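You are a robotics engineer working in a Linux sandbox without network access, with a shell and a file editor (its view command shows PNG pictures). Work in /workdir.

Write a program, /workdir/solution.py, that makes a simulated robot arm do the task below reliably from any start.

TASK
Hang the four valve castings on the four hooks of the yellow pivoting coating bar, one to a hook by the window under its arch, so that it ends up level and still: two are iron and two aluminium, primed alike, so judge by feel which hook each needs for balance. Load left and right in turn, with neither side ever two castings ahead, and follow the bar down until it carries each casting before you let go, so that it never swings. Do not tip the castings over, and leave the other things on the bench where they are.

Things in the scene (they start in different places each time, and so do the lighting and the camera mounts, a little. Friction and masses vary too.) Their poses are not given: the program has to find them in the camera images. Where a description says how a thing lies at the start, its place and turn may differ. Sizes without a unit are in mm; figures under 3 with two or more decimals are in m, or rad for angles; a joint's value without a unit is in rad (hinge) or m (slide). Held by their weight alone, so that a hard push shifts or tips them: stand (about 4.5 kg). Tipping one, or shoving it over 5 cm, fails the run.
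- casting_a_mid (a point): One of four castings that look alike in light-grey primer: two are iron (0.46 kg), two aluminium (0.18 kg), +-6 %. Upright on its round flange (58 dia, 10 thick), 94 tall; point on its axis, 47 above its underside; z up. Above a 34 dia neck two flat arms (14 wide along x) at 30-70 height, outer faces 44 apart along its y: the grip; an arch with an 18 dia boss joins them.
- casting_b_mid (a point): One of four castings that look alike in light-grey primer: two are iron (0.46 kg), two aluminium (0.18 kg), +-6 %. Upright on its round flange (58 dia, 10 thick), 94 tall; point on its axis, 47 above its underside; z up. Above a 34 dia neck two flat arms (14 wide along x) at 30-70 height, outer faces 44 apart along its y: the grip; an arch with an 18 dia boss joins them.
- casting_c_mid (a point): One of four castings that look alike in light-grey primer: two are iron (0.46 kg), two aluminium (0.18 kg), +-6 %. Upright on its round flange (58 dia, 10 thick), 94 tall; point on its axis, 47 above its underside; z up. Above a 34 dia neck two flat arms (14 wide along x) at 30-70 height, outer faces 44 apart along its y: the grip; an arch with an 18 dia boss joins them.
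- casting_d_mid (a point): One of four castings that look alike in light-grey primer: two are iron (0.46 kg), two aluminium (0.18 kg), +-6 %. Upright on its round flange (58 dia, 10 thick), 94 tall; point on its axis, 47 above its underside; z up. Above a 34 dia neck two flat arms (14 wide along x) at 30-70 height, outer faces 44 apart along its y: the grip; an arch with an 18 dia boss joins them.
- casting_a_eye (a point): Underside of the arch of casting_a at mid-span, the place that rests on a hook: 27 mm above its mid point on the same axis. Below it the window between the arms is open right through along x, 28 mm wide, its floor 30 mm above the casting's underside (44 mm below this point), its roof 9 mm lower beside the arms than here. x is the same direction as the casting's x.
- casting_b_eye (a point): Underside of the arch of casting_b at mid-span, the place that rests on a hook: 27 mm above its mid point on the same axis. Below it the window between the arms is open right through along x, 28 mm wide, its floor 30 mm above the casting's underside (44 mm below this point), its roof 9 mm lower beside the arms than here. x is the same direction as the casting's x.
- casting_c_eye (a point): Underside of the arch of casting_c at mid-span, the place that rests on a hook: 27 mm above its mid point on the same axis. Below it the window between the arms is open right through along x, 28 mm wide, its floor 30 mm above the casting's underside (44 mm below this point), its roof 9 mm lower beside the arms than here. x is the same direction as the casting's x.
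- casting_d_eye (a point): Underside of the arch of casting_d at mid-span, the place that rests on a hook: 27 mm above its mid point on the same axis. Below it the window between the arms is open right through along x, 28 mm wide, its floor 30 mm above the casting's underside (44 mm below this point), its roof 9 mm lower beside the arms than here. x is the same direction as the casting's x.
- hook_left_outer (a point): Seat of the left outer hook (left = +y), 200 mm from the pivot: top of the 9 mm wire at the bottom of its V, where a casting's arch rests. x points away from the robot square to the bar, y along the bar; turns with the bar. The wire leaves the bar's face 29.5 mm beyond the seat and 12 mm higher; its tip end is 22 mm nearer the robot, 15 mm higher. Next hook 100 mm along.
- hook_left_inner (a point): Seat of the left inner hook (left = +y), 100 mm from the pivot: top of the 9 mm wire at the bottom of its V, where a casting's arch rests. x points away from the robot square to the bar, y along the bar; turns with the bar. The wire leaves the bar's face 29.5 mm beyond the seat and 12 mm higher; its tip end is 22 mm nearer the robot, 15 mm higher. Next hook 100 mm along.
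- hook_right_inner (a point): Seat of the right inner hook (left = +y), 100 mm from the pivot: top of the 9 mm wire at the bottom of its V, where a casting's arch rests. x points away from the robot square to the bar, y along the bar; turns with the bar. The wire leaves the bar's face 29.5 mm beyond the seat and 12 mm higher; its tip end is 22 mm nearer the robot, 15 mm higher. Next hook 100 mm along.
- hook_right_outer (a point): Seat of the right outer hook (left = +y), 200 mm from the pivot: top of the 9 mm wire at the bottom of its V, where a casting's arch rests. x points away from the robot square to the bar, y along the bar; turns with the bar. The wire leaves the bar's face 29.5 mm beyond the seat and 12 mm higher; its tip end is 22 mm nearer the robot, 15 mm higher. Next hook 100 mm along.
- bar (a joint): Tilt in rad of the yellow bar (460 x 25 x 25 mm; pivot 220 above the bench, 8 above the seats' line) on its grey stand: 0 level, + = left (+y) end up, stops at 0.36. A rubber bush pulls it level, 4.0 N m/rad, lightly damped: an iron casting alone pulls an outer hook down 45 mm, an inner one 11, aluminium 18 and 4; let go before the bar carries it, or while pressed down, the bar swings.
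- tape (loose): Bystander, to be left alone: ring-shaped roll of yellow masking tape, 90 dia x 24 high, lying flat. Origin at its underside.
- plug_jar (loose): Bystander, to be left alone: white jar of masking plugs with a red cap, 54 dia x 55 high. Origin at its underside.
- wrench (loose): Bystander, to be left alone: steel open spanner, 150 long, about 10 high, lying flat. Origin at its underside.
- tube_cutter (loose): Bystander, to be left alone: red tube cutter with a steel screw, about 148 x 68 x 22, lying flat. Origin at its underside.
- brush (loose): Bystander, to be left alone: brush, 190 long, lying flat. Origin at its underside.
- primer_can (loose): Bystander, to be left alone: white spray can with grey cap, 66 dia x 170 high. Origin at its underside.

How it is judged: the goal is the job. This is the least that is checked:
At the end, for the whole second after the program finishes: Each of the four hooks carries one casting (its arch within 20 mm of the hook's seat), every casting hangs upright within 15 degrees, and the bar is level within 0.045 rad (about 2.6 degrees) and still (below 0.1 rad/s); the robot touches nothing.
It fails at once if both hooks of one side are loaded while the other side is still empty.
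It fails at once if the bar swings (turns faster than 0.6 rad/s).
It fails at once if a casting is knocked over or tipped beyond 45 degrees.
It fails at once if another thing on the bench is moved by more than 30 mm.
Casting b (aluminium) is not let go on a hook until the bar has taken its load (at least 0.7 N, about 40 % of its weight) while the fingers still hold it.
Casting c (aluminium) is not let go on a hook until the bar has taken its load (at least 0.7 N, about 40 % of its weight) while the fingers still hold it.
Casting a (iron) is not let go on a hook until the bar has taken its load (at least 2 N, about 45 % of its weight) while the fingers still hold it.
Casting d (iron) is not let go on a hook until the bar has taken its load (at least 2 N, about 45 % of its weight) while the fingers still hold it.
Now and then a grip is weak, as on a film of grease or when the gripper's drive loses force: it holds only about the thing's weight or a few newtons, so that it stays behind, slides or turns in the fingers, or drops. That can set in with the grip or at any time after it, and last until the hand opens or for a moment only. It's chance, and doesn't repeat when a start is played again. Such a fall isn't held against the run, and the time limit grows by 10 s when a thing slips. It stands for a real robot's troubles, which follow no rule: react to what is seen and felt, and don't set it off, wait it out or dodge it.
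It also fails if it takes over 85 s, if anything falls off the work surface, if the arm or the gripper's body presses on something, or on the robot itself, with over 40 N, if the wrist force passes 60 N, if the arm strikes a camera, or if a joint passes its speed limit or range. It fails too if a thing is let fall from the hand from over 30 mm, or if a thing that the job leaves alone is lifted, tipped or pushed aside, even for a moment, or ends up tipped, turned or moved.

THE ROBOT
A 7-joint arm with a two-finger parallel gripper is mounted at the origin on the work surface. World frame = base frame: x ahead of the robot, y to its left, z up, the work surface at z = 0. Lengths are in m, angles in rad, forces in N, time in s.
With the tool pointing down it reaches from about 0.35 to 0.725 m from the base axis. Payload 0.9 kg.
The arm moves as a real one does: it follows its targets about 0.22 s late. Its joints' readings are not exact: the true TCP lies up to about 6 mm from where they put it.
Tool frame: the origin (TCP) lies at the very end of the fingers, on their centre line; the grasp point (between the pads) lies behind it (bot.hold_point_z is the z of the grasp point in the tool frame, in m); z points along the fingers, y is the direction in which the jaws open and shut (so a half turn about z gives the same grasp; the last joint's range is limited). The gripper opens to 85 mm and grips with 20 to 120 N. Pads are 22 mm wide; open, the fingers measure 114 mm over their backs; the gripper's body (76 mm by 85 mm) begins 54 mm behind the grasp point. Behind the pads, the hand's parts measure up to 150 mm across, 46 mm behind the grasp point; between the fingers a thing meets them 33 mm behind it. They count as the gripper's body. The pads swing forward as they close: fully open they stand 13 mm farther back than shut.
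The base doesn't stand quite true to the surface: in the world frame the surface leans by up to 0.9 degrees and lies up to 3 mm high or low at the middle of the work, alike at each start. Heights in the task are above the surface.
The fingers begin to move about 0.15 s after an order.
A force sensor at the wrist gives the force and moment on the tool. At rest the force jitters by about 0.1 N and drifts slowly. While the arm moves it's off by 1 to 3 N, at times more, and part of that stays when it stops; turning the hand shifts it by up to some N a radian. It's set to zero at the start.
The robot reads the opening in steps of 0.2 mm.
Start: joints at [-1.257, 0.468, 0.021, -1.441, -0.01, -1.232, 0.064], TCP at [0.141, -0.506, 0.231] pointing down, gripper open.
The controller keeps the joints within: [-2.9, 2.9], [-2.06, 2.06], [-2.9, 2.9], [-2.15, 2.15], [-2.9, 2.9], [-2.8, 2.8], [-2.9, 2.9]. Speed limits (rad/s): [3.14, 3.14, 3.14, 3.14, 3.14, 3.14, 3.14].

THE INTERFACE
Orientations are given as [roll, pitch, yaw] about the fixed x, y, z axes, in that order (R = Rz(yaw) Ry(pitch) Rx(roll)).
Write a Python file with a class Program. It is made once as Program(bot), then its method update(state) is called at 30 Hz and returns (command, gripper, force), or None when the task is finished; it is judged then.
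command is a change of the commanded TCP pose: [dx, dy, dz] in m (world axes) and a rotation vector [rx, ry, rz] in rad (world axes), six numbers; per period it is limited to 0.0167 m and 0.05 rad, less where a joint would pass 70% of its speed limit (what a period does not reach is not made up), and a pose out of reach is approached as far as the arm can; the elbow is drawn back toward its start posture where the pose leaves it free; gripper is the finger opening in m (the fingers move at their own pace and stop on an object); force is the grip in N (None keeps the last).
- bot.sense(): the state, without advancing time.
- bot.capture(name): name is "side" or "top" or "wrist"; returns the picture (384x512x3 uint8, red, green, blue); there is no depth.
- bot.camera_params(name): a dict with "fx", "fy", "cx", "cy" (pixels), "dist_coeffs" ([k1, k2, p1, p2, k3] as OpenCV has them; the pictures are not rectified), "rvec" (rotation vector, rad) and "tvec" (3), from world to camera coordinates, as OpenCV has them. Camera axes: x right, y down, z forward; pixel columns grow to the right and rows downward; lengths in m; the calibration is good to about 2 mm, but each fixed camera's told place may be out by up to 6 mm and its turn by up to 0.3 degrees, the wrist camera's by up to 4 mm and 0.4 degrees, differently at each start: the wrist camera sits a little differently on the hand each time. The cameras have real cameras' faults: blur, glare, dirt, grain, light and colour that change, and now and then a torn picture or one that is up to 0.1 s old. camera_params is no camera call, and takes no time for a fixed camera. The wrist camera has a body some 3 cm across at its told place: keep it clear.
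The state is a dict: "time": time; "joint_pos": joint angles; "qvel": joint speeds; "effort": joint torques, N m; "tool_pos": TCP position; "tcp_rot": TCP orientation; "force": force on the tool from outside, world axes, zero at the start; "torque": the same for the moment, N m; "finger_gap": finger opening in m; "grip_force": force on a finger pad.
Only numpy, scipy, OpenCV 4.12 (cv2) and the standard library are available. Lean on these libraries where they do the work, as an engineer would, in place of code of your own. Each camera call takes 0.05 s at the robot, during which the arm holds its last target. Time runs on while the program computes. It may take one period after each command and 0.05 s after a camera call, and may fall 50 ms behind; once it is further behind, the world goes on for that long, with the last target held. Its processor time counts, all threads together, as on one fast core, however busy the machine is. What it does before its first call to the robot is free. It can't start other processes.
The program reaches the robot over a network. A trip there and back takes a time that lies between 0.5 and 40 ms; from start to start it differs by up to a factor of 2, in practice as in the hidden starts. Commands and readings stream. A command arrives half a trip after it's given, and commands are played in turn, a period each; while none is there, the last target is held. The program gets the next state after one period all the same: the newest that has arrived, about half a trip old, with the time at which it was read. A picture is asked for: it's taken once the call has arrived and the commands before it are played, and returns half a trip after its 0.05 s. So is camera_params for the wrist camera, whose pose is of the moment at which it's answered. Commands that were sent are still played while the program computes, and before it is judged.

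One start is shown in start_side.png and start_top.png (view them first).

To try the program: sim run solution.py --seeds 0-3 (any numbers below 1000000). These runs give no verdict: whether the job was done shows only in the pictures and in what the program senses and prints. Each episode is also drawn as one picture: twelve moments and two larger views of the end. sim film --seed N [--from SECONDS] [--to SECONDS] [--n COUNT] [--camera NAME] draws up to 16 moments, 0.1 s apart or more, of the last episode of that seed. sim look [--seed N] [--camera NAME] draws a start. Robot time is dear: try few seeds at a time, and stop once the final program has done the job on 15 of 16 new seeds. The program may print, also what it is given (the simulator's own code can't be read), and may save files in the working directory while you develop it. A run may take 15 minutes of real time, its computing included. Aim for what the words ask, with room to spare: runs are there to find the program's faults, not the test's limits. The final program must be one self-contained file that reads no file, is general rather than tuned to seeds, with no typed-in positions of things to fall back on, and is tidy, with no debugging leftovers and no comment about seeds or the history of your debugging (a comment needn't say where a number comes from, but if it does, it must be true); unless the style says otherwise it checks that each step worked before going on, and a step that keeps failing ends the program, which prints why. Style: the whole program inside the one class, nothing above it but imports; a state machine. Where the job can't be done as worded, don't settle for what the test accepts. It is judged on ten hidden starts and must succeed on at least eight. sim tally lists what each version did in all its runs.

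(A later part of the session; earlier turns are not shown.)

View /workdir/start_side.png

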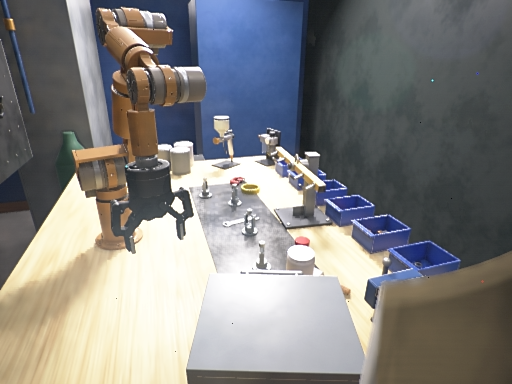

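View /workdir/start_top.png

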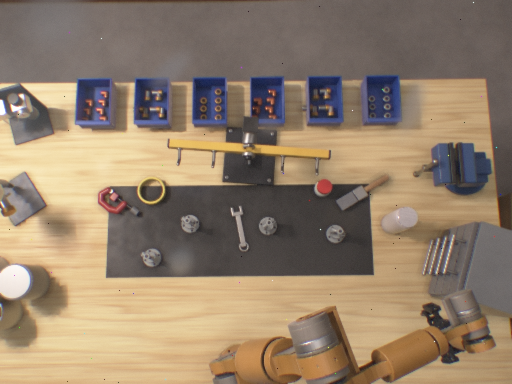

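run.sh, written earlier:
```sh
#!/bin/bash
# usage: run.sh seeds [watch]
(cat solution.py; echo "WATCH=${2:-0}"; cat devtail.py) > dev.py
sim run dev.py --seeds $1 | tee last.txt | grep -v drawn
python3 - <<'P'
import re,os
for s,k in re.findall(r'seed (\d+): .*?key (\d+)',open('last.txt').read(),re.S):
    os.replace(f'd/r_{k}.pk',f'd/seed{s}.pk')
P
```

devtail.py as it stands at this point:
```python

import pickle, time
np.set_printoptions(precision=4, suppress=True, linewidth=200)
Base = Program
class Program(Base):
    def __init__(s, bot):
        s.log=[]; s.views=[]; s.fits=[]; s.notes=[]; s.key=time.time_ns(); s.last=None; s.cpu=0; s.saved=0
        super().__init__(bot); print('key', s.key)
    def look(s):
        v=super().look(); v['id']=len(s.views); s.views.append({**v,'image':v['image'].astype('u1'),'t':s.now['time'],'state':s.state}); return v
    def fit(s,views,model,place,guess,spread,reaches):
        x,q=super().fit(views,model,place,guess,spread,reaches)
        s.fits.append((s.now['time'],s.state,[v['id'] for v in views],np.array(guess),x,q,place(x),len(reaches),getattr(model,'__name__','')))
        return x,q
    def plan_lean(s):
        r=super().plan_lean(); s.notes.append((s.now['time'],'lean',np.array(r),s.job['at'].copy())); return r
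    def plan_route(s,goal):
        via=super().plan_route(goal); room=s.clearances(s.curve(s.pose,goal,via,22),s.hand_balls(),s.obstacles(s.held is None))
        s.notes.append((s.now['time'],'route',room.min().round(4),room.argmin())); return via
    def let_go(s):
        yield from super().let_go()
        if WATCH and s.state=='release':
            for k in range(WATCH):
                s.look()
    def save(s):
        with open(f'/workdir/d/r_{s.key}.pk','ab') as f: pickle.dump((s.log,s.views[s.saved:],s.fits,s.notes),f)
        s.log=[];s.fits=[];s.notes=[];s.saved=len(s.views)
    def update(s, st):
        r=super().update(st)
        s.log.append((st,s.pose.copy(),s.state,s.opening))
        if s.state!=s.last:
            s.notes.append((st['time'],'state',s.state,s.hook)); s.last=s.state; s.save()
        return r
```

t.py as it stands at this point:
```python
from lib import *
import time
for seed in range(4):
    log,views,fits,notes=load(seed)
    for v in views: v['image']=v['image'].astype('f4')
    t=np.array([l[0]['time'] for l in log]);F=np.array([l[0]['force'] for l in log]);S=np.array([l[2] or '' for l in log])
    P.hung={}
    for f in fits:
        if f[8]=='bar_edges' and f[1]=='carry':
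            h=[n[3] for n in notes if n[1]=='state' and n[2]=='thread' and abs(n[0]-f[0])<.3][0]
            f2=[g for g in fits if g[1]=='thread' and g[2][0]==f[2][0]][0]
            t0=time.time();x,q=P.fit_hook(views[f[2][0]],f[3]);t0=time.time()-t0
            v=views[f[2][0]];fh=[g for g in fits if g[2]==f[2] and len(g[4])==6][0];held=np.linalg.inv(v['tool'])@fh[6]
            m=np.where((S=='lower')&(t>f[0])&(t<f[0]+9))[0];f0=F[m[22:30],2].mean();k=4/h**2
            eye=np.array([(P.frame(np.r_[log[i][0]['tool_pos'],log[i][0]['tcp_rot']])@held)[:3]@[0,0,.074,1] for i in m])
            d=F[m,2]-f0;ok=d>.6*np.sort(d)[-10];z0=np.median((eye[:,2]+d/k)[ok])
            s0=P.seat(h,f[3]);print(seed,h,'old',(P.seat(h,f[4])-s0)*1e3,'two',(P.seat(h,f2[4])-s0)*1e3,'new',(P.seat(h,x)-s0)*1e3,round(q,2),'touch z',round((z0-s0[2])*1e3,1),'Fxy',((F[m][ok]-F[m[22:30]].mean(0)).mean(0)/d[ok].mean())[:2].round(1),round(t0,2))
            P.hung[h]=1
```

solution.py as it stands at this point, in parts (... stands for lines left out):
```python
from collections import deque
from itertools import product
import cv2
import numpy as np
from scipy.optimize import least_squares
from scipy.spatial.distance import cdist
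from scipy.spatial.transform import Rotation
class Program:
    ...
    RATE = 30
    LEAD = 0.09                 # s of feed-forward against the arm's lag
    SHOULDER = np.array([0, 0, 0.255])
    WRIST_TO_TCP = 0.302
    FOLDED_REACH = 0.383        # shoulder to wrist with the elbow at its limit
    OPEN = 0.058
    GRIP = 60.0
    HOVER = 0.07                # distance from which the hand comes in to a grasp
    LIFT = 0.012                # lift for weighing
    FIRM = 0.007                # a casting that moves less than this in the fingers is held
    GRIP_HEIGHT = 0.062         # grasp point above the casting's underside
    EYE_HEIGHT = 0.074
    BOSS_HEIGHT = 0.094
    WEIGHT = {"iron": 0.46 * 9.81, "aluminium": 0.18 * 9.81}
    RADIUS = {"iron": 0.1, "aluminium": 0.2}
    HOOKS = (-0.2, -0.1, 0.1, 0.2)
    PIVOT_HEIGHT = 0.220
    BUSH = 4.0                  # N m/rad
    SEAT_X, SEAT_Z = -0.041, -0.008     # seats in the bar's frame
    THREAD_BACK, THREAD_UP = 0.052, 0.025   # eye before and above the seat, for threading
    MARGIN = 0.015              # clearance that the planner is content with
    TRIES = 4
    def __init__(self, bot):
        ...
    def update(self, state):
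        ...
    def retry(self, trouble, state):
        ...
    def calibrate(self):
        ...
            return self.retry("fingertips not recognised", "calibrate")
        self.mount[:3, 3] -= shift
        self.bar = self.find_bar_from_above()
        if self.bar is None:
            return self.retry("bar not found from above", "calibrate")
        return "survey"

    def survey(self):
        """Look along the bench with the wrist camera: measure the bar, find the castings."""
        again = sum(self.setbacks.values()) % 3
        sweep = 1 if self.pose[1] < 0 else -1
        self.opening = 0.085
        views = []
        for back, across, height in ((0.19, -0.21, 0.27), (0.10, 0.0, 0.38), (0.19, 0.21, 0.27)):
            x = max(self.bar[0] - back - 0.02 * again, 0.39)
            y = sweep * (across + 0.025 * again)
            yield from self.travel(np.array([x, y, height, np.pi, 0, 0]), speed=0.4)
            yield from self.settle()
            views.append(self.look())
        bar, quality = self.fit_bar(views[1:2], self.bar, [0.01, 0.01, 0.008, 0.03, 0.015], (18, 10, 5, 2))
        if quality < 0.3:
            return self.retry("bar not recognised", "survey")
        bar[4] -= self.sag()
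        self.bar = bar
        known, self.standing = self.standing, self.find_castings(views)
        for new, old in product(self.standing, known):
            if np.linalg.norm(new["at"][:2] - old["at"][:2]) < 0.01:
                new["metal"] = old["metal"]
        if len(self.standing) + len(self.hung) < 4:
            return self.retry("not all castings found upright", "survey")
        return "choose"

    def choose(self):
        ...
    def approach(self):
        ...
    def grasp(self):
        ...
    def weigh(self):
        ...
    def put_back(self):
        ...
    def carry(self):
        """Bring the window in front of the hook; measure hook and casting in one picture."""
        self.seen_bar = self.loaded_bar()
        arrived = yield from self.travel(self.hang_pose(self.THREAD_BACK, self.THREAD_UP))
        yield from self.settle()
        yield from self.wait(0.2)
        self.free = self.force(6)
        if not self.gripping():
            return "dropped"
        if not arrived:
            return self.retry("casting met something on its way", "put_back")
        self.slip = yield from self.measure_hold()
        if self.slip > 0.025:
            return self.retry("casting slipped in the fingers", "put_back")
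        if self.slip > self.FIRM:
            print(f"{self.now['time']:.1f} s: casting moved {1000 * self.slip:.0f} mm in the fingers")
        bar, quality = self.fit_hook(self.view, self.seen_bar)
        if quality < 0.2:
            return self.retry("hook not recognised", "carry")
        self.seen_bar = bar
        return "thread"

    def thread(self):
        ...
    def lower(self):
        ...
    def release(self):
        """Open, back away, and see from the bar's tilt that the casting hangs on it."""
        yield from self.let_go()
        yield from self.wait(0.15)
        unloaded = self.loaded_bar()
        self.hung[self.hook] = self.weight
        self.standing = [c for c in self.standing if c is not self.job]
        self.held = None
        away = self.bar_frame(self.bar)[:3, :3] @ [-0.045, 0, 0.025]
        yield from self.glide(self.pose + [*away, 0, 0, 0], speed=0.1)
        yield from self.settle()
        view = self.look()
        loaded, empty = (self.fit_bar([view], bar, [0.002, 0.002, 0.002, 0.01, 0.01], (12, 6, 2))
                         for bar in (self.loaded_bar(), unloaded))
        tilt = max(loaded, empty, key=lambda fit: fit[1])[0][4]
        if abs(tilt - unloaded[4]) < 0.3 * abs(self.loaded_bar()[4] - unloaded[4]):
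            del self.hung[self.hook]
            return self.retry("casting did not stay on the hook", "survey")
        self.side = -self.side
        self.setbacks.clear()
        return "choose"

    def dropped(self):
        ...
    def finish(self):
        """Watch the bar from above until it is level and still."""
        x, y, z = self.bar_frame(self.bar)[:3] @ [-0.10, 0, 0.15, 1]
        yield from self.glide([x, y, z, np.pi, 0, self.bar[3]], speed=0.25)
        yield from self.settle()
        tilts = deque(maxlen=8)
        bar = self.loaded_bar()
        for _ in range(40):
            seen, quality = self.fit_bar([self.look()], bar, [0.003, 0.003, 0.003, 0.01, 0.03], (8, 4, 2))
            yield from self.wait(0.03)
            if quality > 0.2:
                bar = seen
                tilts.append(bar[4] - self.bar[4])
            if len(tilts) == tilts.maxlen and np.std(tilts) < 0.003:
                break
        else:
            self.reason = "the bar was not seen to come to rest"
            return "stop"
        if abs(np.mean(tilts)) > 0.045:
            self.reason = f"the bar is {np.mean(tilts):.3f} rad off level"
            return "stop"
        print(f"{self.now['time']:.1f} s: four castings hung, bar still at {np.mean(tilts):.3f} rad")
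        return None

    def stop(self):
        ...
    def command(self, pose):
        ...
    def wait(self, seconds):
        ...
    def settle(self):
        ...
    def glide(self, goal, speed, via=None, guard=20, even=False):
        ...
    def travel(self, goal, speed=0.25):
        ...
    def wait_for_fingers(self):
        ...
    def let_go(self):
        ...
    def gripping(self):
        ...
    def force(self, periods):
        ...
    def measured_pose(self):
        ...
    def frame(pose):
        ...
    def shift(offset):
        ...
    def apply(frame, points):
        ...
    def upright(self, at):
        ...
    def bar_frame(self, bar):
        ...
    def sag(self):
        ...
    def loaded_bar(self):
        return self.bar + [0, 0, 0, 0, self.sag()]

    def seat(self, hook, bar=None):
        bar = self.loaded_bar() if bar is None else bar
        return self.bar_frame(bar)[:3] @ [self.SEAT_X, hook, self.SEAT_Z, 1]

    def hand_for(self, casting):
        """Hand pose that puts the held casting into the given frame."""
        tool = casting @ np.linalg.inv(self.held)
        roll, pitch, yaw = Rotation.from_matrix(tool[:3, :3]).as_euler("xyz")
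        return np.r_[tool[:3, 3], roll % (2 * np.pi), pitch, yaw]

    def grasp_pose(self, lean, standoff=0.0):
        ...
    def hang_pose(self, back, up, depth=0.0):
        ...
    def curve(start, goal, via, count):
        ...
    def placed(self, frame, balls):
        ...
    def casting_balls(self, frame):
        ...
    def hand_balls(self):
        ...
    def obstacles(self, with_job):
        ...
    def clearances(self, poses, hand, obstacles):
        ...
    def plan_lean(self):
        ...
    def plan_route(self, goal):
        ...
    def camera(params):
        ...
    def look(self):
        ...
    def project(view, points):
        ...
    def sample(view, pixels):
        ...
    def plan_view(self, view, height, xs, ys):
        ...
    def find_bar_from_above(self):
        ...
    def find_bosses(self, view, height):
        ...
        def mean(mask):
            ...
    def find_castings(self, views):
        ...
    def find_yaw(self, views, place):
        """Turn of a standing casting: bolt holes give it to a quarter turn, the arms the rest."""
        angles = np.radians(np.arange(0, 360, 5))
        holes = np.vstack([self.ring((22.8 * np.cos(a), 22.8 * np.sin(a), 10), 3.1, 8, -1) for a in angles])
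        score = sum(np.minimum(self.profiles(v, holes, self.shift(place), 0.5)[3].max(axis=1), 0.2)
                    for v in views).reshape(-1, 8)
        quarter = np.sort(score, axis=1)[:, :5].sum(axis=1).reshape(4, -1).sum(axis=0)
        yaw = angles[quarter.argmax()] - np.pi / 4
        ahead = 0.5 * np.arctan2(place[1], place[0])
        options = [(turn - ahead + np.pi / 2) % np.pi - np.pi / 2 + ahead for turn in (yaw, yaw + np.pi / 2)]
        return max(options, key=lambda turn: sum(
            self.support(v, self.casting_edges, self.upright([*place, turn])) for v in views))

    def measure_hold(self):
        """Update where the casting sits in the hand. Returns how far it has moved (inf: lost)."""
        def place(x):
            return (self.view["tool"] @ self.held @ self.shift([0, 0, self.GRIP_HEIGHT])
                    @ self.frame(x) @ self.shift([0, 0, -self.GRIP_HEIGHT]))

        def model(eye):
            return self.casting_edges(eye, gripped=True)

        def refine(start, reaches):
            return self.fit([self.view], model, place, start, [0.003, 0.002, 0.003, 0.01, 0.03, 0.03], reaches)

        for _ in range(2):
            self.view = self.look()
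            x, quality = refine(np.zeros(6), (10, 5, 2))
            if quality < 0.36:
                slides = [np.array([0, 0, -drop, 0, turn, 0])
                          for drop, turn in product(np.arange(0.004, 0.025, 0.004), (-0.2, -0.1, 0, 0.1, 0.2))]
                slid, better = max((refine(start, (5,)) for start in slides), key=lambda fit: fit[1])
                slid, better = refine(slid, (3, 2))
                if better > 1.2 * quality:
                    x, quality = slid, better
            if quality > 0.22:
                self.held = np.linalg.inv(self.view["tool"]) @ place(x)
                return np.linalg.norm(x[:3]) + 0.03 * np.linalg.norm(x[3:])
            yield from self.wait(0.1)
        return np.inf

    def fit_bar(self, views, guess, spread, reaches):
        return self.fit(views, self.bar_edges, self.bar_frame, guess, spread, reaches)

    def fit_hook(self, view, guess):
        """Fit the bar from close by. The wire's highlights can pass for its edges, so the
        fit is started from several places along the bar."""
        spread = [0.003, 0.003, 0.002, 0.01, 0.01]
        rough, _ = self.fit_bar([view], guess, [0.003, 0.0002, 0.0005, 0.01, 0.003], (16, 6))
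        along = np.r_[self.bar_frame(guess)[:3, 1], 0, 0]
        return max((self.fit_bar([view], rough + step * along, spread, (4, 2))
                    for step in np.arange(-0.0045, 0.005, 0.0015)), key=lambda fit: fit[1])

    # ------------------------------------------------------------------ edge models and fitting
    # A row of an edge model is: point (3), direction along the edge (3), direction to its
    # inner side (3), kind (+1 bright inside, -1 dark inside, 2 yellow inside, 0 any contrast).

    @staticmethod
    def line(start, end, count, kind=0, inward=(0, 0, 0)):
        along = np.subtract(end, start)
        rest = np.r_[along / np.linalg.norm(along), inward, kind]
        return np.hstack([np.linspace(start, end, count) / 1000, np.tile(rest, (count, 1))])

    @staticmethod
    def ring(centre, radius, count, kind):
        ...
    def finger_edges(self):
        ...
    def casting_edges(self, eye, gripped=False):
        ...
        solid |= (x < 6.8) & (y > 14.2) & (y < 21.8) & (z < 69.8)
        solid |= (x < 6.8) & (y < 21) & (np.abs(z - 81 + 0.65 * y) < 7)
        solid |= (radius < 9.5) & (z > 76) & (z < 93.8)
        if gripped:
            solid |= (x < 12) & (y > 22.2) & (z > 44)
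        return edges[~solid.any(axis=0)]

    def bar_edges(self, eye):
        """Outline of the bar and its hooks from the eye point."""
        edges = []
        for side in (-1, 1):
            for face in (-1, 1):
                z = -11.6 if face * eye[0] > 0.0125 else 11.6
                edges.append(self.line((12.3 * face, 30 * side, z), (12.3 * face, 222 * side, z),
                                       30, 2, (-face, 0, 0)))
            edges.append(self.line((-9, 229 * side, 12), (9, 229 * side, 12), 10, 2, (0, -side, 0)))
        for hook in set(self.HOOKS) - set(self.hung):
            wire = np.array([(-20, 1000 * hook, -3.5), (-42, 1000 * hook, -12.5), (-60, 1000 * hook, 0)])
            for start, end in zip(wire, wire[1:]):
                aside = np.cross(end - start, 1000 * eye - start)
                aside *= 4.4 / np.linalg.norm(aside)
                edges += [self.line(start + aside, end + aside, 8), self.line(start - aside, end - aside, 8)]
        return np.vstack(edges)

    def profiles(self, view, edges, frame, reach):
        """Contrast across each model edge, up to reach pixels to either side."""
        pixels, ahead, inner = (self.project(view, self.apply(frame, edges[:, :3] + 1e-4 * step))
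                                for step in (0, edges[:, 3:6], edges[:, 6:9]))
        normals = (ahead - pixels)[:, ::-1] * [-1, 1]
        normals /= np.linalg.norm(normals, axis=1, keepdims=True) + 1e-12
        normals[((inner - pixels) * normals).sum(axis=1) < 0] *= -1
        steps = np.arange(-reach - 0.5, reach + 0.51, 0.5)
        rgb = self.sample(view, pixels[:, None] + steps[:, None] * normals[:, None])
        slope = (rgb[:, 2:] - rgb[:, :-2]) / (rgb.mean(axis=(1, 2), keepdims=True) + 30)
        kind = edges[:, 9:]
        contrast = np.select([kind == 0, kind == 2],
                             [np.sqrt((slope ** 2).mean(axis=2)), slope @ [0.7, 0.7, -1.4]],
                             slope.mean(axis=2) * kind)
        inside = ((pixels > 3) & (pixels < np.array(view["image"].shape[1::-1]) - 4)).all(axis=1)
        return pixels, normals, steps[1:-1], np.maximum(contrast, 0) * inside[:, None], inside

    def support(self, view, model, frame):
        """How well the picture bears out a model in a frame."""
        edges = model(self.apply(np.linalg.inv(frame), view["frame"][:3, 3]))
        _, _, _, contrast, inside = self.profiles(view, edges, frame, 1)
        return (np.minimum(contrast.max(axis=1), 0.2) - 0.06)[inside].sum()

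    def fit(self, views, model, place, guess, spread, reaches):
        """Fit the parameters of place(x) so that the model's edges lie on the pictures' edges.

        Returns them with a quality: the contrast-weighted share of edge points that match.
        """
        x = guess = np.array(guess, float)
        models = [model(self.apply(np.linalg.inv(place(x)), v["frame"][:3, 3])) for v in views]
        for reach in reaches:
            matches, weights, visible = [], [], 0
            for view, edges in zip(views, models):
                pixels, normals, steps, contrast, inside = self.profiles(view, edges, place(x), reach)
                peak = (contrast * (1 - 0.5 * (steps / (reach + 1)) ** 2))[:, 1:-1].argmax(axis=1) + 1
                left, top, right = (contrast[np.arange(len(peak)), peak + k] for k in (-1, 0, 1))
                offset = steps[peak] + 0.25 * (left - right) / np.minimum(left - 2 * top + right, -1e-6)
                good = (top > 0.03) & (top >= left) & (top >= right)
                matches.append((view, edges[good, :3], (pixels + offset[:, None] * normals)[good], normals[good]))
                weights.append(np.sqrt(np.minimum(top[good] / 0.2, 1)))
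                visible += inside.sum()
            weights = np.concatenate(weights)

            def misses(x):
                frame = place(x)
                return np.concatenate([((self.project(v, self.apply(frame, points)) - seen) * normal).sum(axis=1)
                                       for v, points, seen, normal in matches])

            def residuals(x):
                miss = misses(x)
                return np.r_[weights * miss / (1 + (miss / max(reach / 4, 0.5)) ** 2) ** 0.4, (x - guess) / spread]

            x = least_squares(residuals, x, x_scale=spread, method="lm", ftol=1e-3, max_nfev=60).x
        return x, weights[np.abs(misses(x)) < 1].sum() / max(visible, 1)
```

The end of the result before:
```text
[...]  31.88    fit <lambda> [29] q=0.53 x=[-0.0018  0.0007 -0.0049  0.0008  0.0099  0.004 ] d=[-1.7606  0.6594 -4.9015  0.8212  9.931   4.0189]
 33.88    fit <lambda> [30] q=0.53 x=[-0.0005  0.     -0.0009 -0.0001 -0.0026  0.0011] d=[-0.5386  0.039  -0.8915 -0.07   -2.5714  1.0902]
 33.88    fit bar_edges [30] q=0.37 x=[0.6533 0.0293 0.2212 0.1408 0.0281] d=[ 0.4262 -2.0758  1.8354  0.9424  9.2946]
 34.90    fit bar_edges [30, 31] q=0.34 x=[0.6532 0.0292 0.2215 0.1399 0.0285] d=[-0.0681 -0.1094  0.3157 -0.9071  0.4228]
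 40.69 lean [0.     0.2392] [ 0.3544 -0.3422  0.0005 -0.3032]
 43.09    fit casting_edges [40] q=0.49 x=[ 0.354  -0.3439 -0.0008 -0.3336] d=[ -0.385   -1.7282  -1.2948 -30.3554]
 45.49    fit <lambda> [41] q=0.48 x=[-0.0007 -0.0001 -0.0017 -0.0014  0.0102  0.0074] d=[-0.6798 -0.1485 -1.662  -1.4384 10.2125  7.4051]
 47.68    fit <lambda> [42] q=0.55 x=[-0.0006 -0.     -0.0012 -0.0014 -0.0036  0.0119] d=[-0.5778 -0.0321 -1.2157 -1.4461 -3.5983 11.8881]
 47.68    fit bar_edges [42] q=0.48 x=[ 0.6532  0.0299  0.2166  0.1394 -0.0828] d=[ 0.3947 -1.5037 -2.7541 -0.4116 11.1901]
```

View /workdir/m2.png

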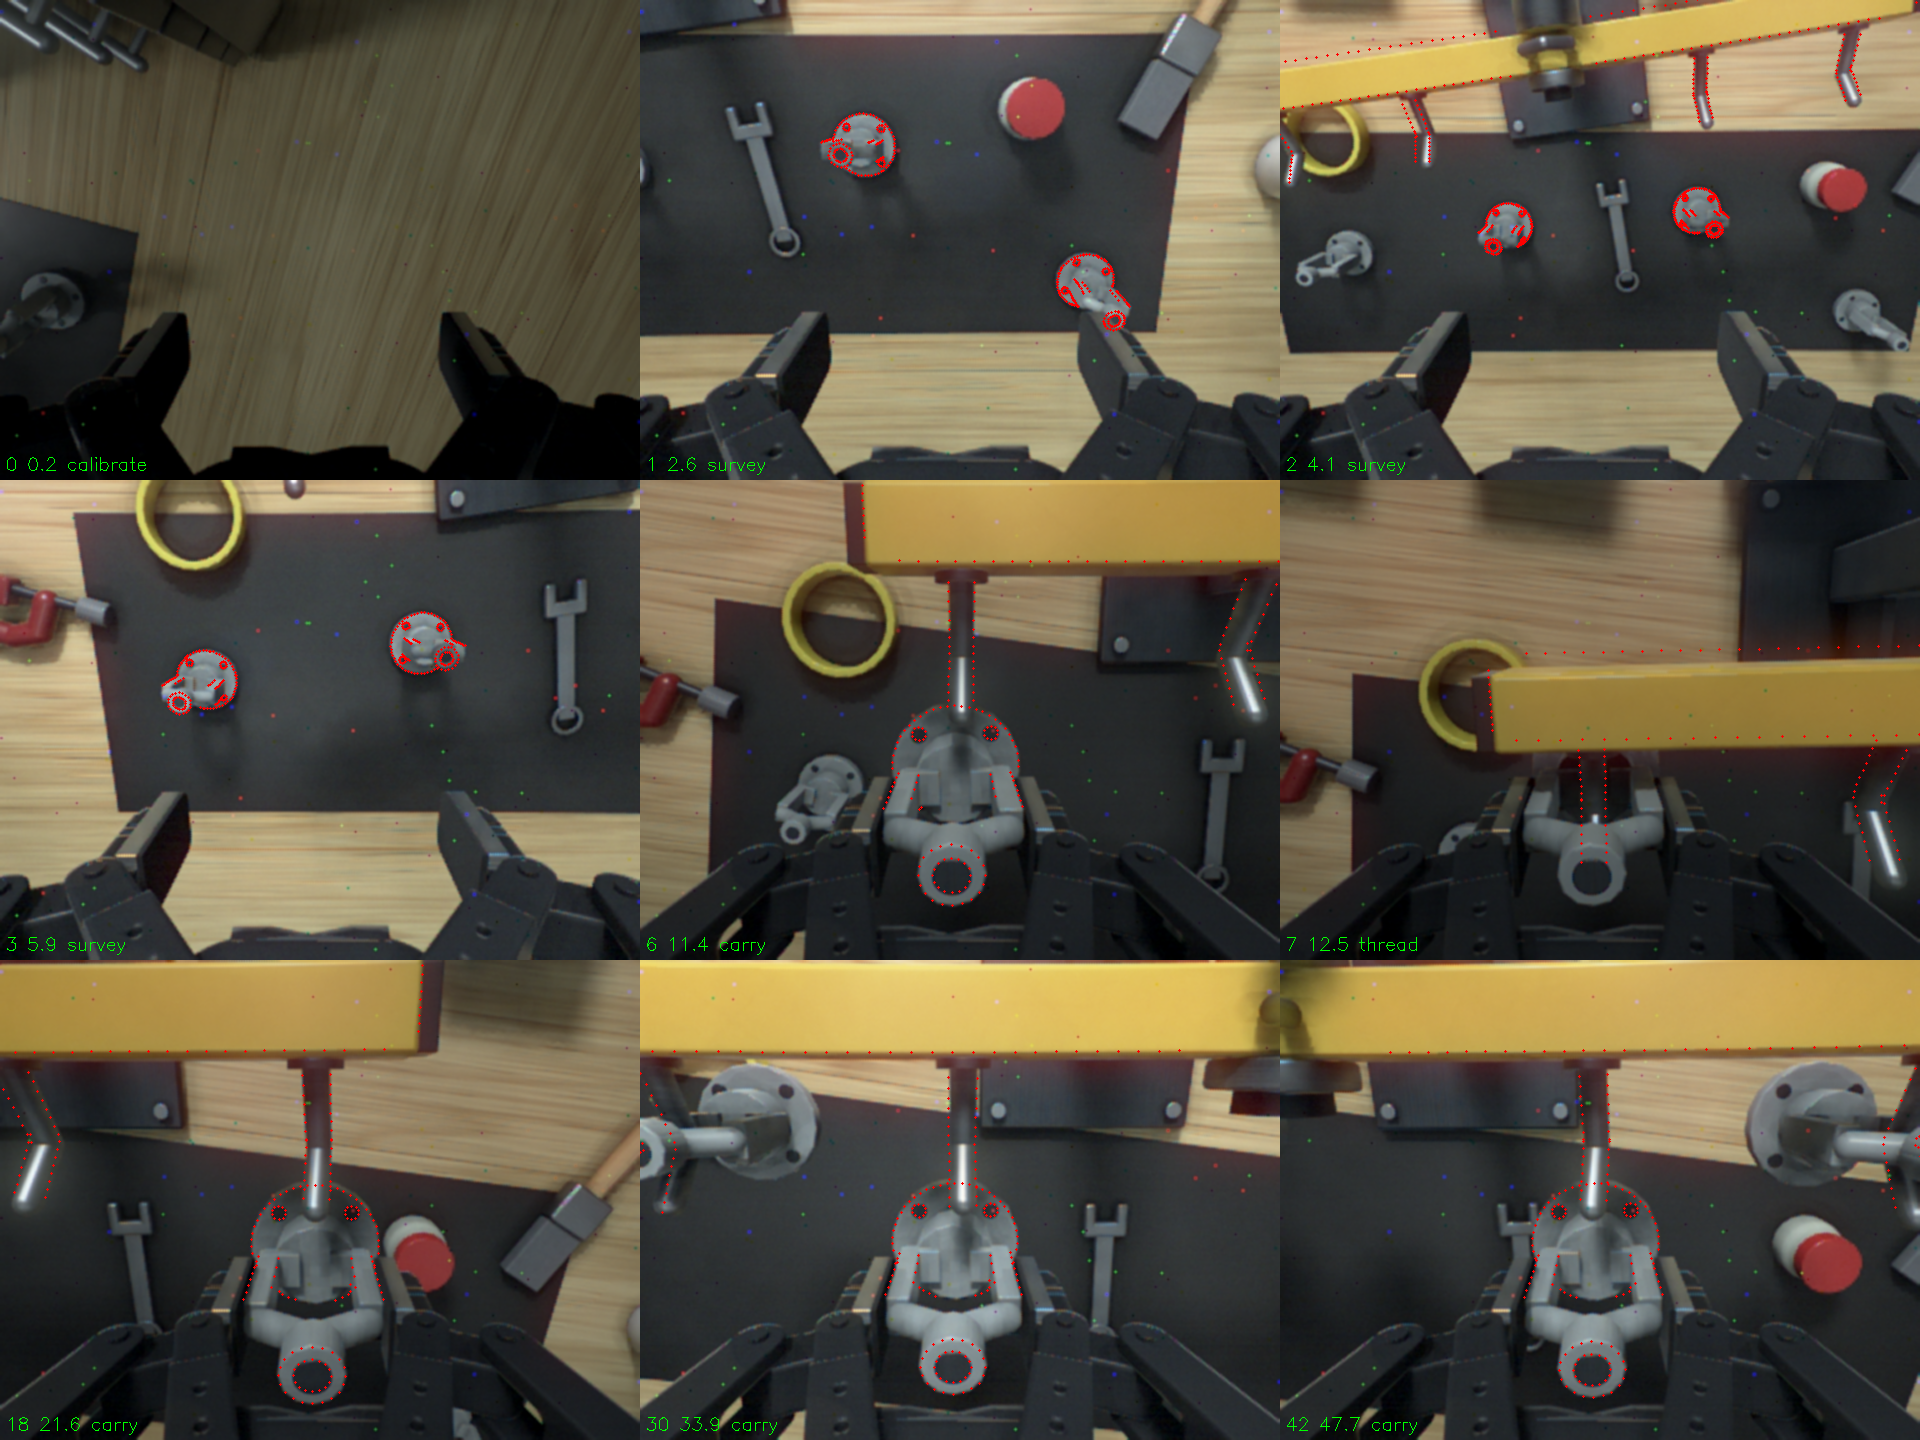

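```bash
cd /workdir; python3 - <<'E'
s=open('solution.py').read()
a=s.index("    def survey(self):"); b=s.index("        known, self.standing")
s=s[:a]+'''    def survey(self):
        """Look along the bench with the wrist camera: measure the bar, find the castings."""
        again = sum(self.setbacks.values()) % 3
        side = 1 if self.pose[1] > 0 else -1
        x = max(self.bar[0] - 0.20 - 0.02 * again, 0.39)
        stops = [np.array([x, end * (0.23 + 0.03 * again), 0.27, np.pi, 0, 0]) for end in (side, -side)]
        stops[1:1] = [self.over_bar(half * 0.11, 0.09 + 0.02 * again) for half in (side, -side)]
        self.opening = 0.085
        views = []
        for pose in stops:
            yield from self.travel(pose, speed=0.35)
            yield from self.settle()
            views.append(self.look())
        bar, quality = self.fit_bar(views[1:3], self.loaded_bar(), 0.018, 0.012)
        if quality < 0.3:
            return self.retry("bar not recognised", "survey")
        self.bar = bar - [0, 0, 0, 0, self.sag()]
'''+s[b:]
s=s.replace('''    def hand_for(self''','''    def over_bar(self, along, height):
        """Hand pose with the camera right above the bar, where its side faces do not show."""
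        place = self.bar_frame(self.bar)[:3] @ [-self.mount[0, 3], along, height, 1]
        return np.r_[place, np.pi, 0, self.bar[3]]

    def hand_for(self''')
a=s.index("    def measure_hold("); b=s.index("    # ------------------------------------------------------------------ edge models")
s=s[:a]+'''    def measure_hold(self):
        """Update where the casting sits in the hand. Returns how far it has moved (inf: lost)."""
        def place(x):
            return (self.view["tool"] @ self.held @ self.shift([0, 0, self.GRIP_HEIGHT])
                    @ self.frame(x) @ self.shift([0, 0, -self.GRIP_HEIGHT]))

        def model(eye):
            return self.casting_edges(eye, gripped=True)

        def refine(start, reaches):
            return self.fit([self.view], model, place, start, [0.003, 0.002, 0.003, 0.01, 0.03, 0.03], reaches)

        slides = [np.array([0, 0, -drop, 0, turn, 0])
                  for drop, turn in product(np.arange(-0.004, 0.025, 0.002), np.arange(-0.24, 0.25, 0.03))]
        for _ in range(2):
            self.view = self.look()
            x, quality = refine(np.zeros(6), (10, 5, 2))
            slid, better = refine(self.search([self.view], model, place, [x + s for s in slides], 2), (4, 2))
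            if better > 1.15 * quality:
                x, quality = slid, better
            if quality > 0.22:
                self.held = np.linalg.inv(self.view["tool"]) @ place(x)
                return np.linalg.norm(x[:3]) + 0.03 * np.linalg.norm(x[3:])
            yield from self.wait(0.1)
        return np.inf

    def fit_bar(self, views, guess, level_range, height_range):
        """Search around the guess, one direction at a time, then fit. The search keeps the
        fit from taking highlights or a shaded face for the outline."""
        across, along, _ = self.bar_frame(guess)[:3, :3].T
        eye = np.mean([v["frame"][:3, 3] for v in views], axis=0)
        mid = (eye - guess[:3]) @ along
        ray = eye - guess[:3] - mid * along + 0.0125 * across
        moves = [np.r_[level_range * across, 0, 0],
                 np.r_[mid * across, 1, 0] * 2 * level_range,
                 np.r_[level_range * along, 0, 0],
                 np.r_[height_range * ray / ray[2], 0, 0]]
        x = guess
        for scale, reach in ((1, 2), (0.5, 1)):
            for move in moves:
                steps = np.linspace(-scale, scale, 19)
                x = self.search(views, self.bar_edges, self.bar_frame,
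                                [x + step * move for step in sorted(steps, key=abs)], reach)
        return self.fit(views, self.bar_edges, self.bar_frame, x, [0.002, 0.002, 0.002, 0.01, 0.01], (4, 2))

'''+s[b:]
a=s.index("    def bar_edges("); b=s.index("    def profiles(")
s=s[:a]+'''    def bar_edges(self, eye):
        """Outline of the bar and its empty hooks from the eye point."""
        edges = []
        for side, face in product((-1, 1), repeat=2):
            heights = (11.6, -11.6) if face * eye[0] > 0.025 else (11.6,)
            edges += [self.line((12.3 * face, 30 * side, z), (12.3 * face, 222 * side, z), 24, 2, (-face, 0, 0))
                      for z in heights]
        edges += [self.line((-9, 229 * side, 12), (9, 229 * side, 12), 10, 2, (0, -side, 0)) for side in (-1, 1)]
        for hook in set(self.HOOKS) - set(self.hung):
            y = 1000 * hook
            wire = np.array([(-18, y, -2.7), (-42, y, -12.5), (-60, y, 0)])
            for start, end in zip(wire, wire[1:]):
                aside = np.cross(end - start, 1000 * eye - start)
                aside *= 4.4 / np.linalg.norm(aside)
                edges += [self.line(start + aside, end + aside, 8), self.line(start - aside, end - aside, 8)]
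            edges.append(self.line((-42, y - 2.5, -8), (-42, y + 2.5, -8), 5))
        return np.vstack(edges)

'''+s[b:]
a=s.index("    def support("); b=s.index("    def fit(self")
s=s[:a]+'''    def search(self, views, model, place, candidates, reach, rigid=True):
        """The candidate whose edges the pictures bear out best. Unless rigid, what is hidden
        is worked out for each candidate afresh."""
        frames = [place(x) for x in candidates]
        scores = np.zeros(len(frames))
        for view in views:
            edges = None
            for k, frame in enumerate(frames):
                if edges is None or not rigid:
                    edges = model(self.apply(np.linalg.inv(frame), view["frame"][:3, 3]))
                _, _, _, contrast, inside = self.profiles(view, edges, frame, reach)
                scores[k] += (np.tanh(contrast.max(axis=1) / 0.15) - 0.3)[inside].sum()
        return candidates[scores.argmax()]

'''+s[b:]
s=s.replace('''        return max(options, key=lambda turn: sum(
            self.support(v, self.casting_edges, self.upright([*place, turn])) for v in views))''','''        return self.search(views, self.casting_edges, lambda turn: self.upright([*place, turn]), options, 1, False)''')
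s=s.replace("self.fit_hook(self.view, self.seen_bar)","self.fit_bar([self.view], self.seen_bar, 0.005, 0.005)")
s=s.replace("self.fit_bar([view], bar, [0.002, 0.002, 0.002, 0.01, 0.01], (12, 6, 2))","self.fit_bar([view], bar, 0.004, 0.004)")
s=s.replace("self.fit_bar([self.look()], bar, [0.003, 0.003, 0.003, 0.01, 0.03], (8, 4, 2))","self.fit([self.look()], self.bar_edges, self.bar_frame, bar,\n                                     [0.002, 0.002, 0.002, 0.01, 0.03], (8, 4, 2))")
s=s.replace('''        x, y, z = self.bar_frame(self.bar)[:3] @ [-0.10, 0, 0.15, 1]
        yield from self.glide([x, y, z, np.pi, 0, self.bar[3]], speed=0.25)
''','''        yield from self.travel(self.over_bar(0, 0.20))
''')
open('solution.py','w').write(s)

s=open('devtail.py').read()
s=s.replace("with open(f'/workdir/d/r_{s.key}.pk','ab') as f:","s.chunk=getattr(s,'chunk',0)+1\n        with open(f'/workdir/d/r_{s.key}_{s.chunk:03d}.part','wb') as f:")
open('devtail.py','w').write(s)
s=open('run.sh').read()
s=s.replace("import re,os","import re,os,glob").replace("    os.replace(f'd/r_{k}.pk',f'd/seed{s}.pk')","    with open(f'd/seed{s}.pk','wb') as o:\n        for f in sorted(glob.glob(f'd/r_{k}_*')): o.write(open(f,'rb').read()); os.remove(f)")
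open('run.sh','w').write(s)
s=open('t.py').read()
s=s.replace("P.fit_hook(views[f[2][0]],f[3])","P.fit_bar([views[f[2][0]]],f[3],.005,.005)").replace("for seed in range(4):","ims=[]\nfor seed in range(4):")
s=s.replace("            P.hung[h]=1","""            im=cv2.resize(v['image'][:230,160:352,::-1].astype('u1'),None,fx=2,fy=2,interpolation=cv2.INTER_CUBIC);T=P.bar_frame(x)
            for u in P.project(v,P.apply(T,P.bar_edges(P.apply(np.linalg.inv(T),v['frame'][:3,3]))[:,:3])): cv2.circle(im,tuple(np.clip((u-[160,0])*2+1,-99,999).astype(int).tolist()),1,(0,0,255),-1)
            ims.append(im);P.hung[h]=1""")+"cv2.imwrite('m.png',np.vstack([np.hstack(ims[i:i+5]) for i in (0,5,10)]))\n"
open('t.py','w').write(s)
E
python3 t.py; df -h /workdir | tail -1
```

View /workdir/m.png

```text
0 -0.2 old [ 0.8027  1.3187 -2.0686] two [ 1.4407  1.1593 -2.3959] new [ 0.8428  1.4974 -2.4651] 0.41 touch z 2.9 Fxy [0.9 0.4] 0.13
0 0.2 old [ 0.2151  0.3047 -1.4777] two [ 0.5712  0.0951 -2.3322] new [ 0.7036  0.2783 -1.565 ] 0.31 touch z 4.8 Fxy [ 0.9 -0. ] 0.12
0 -0.1 old [0.4449 0.8058 0.2803] two [ 1.0123  0.7348 -3.5955] new [-0.0374  0.9199 -7.7892] 0.44 touch z 2.8 Fxy [0.8 0.4] 0.08
1 0.2 old [  3.5699  -1.3695 -10.3569] two [  3.6776  -1.3849 -11.139 ] new [-0.9886 -3.7156 -1.811 ] 0.2 touch z -8.3 Fxy [-0.3 -1. ] 0.11
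1 -0.2 old [ 0.7511 -0.8143 -4.8747] two [ 0.1497 -0.8741 -3.2018] new [-2.3688 -1.2702 -6.7915] 0.56 touch z -2.4 Fxy [-0.2  0. ] 0.09
1 0.1 old [ 0.3308 -2.0752  2.7663] two [ 0.3472 -2.1329  3.1244] new [-0.0965 -3.5285 -5.8859] 0.32 touch z -6.7 Fxy [-0.6  0.7] 0.08
1 -0.1 old [ 0.3528 -1.5023 -3.8767] two [ 0.185  -1.4106 -4.1526] new [-2.0157 -1.9723 -7.7723] 0.47 touch z -3.6 Fxy [-0.2 -0.3] 0.09
2 -0.2 old [ 2.3446  2.4903 -0.2788] two [ 2.3378  2.5538 -0.0457] new [ 1.3476  2.6629 -0.7342] 0.47 touch z 5.9 Fxy [-0.3  0.8] 0.13
2 0.1 old [-0.9522  1.9058 -0.8092] two [-0.6188  2.0301 -1.3119] new [-0.851   2.0169 -1.0858] 0.5 touch z 2.7 Fxy [ 1.1 -0.3] 0.14
2 -0.1 old [1.2186 2.06   0.6936] two [ 1.2861  2.1705 -0.1106] new [ 0.4387  2.2494 -1.3906] 0.38 touch z 5.3 Fxy [-0.1  0.6] 0.12
2 0.2 old [ 0.4444 -0.3912  7.879 ] two [ 0.6222 -0.3167  7.4574] new [-1.6253  1.8879 -1.2487] 0.43 touch z 2.9 Fxy [-0.5  0.7] 0.1
3 -0.1 old [-0.2061  1.6742  1.1116] two [ 0.7076  1.4383 -1.0478] new [-0.0461  1.7151  0.976 ] 0.45 touch z 2.7 Fxy [1.  0.5] 0.13
3 0.1 old [ 3.4856 -0.5703  1.1047] two [ 1.805  -0.6449  2.0476] new [-0.3555 -0.3989  1.1191] 0.36 touch z 1.9 Fxy [-0.2  0.3] 0.09
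3 -0.2 old [ 3.0044  1.712  -3.3157] two [ 2.9185  1.6856 -2.5942] new [ 1.1337  1.5895 -3.4113] 0.66 touch z 2.2 Fxy [-0.1  0.4] 0.1
3 0.2 old [1.6072 0.5877 2.6549] two [1.6322 0.5585 2.1297] new [-0.1777  0.9015 -0.0624] 0.55 touch z 5.1 Fxy [-0.3  0.4] 0.08
/dev/vda        252G  2.7G   79G   4% /
```

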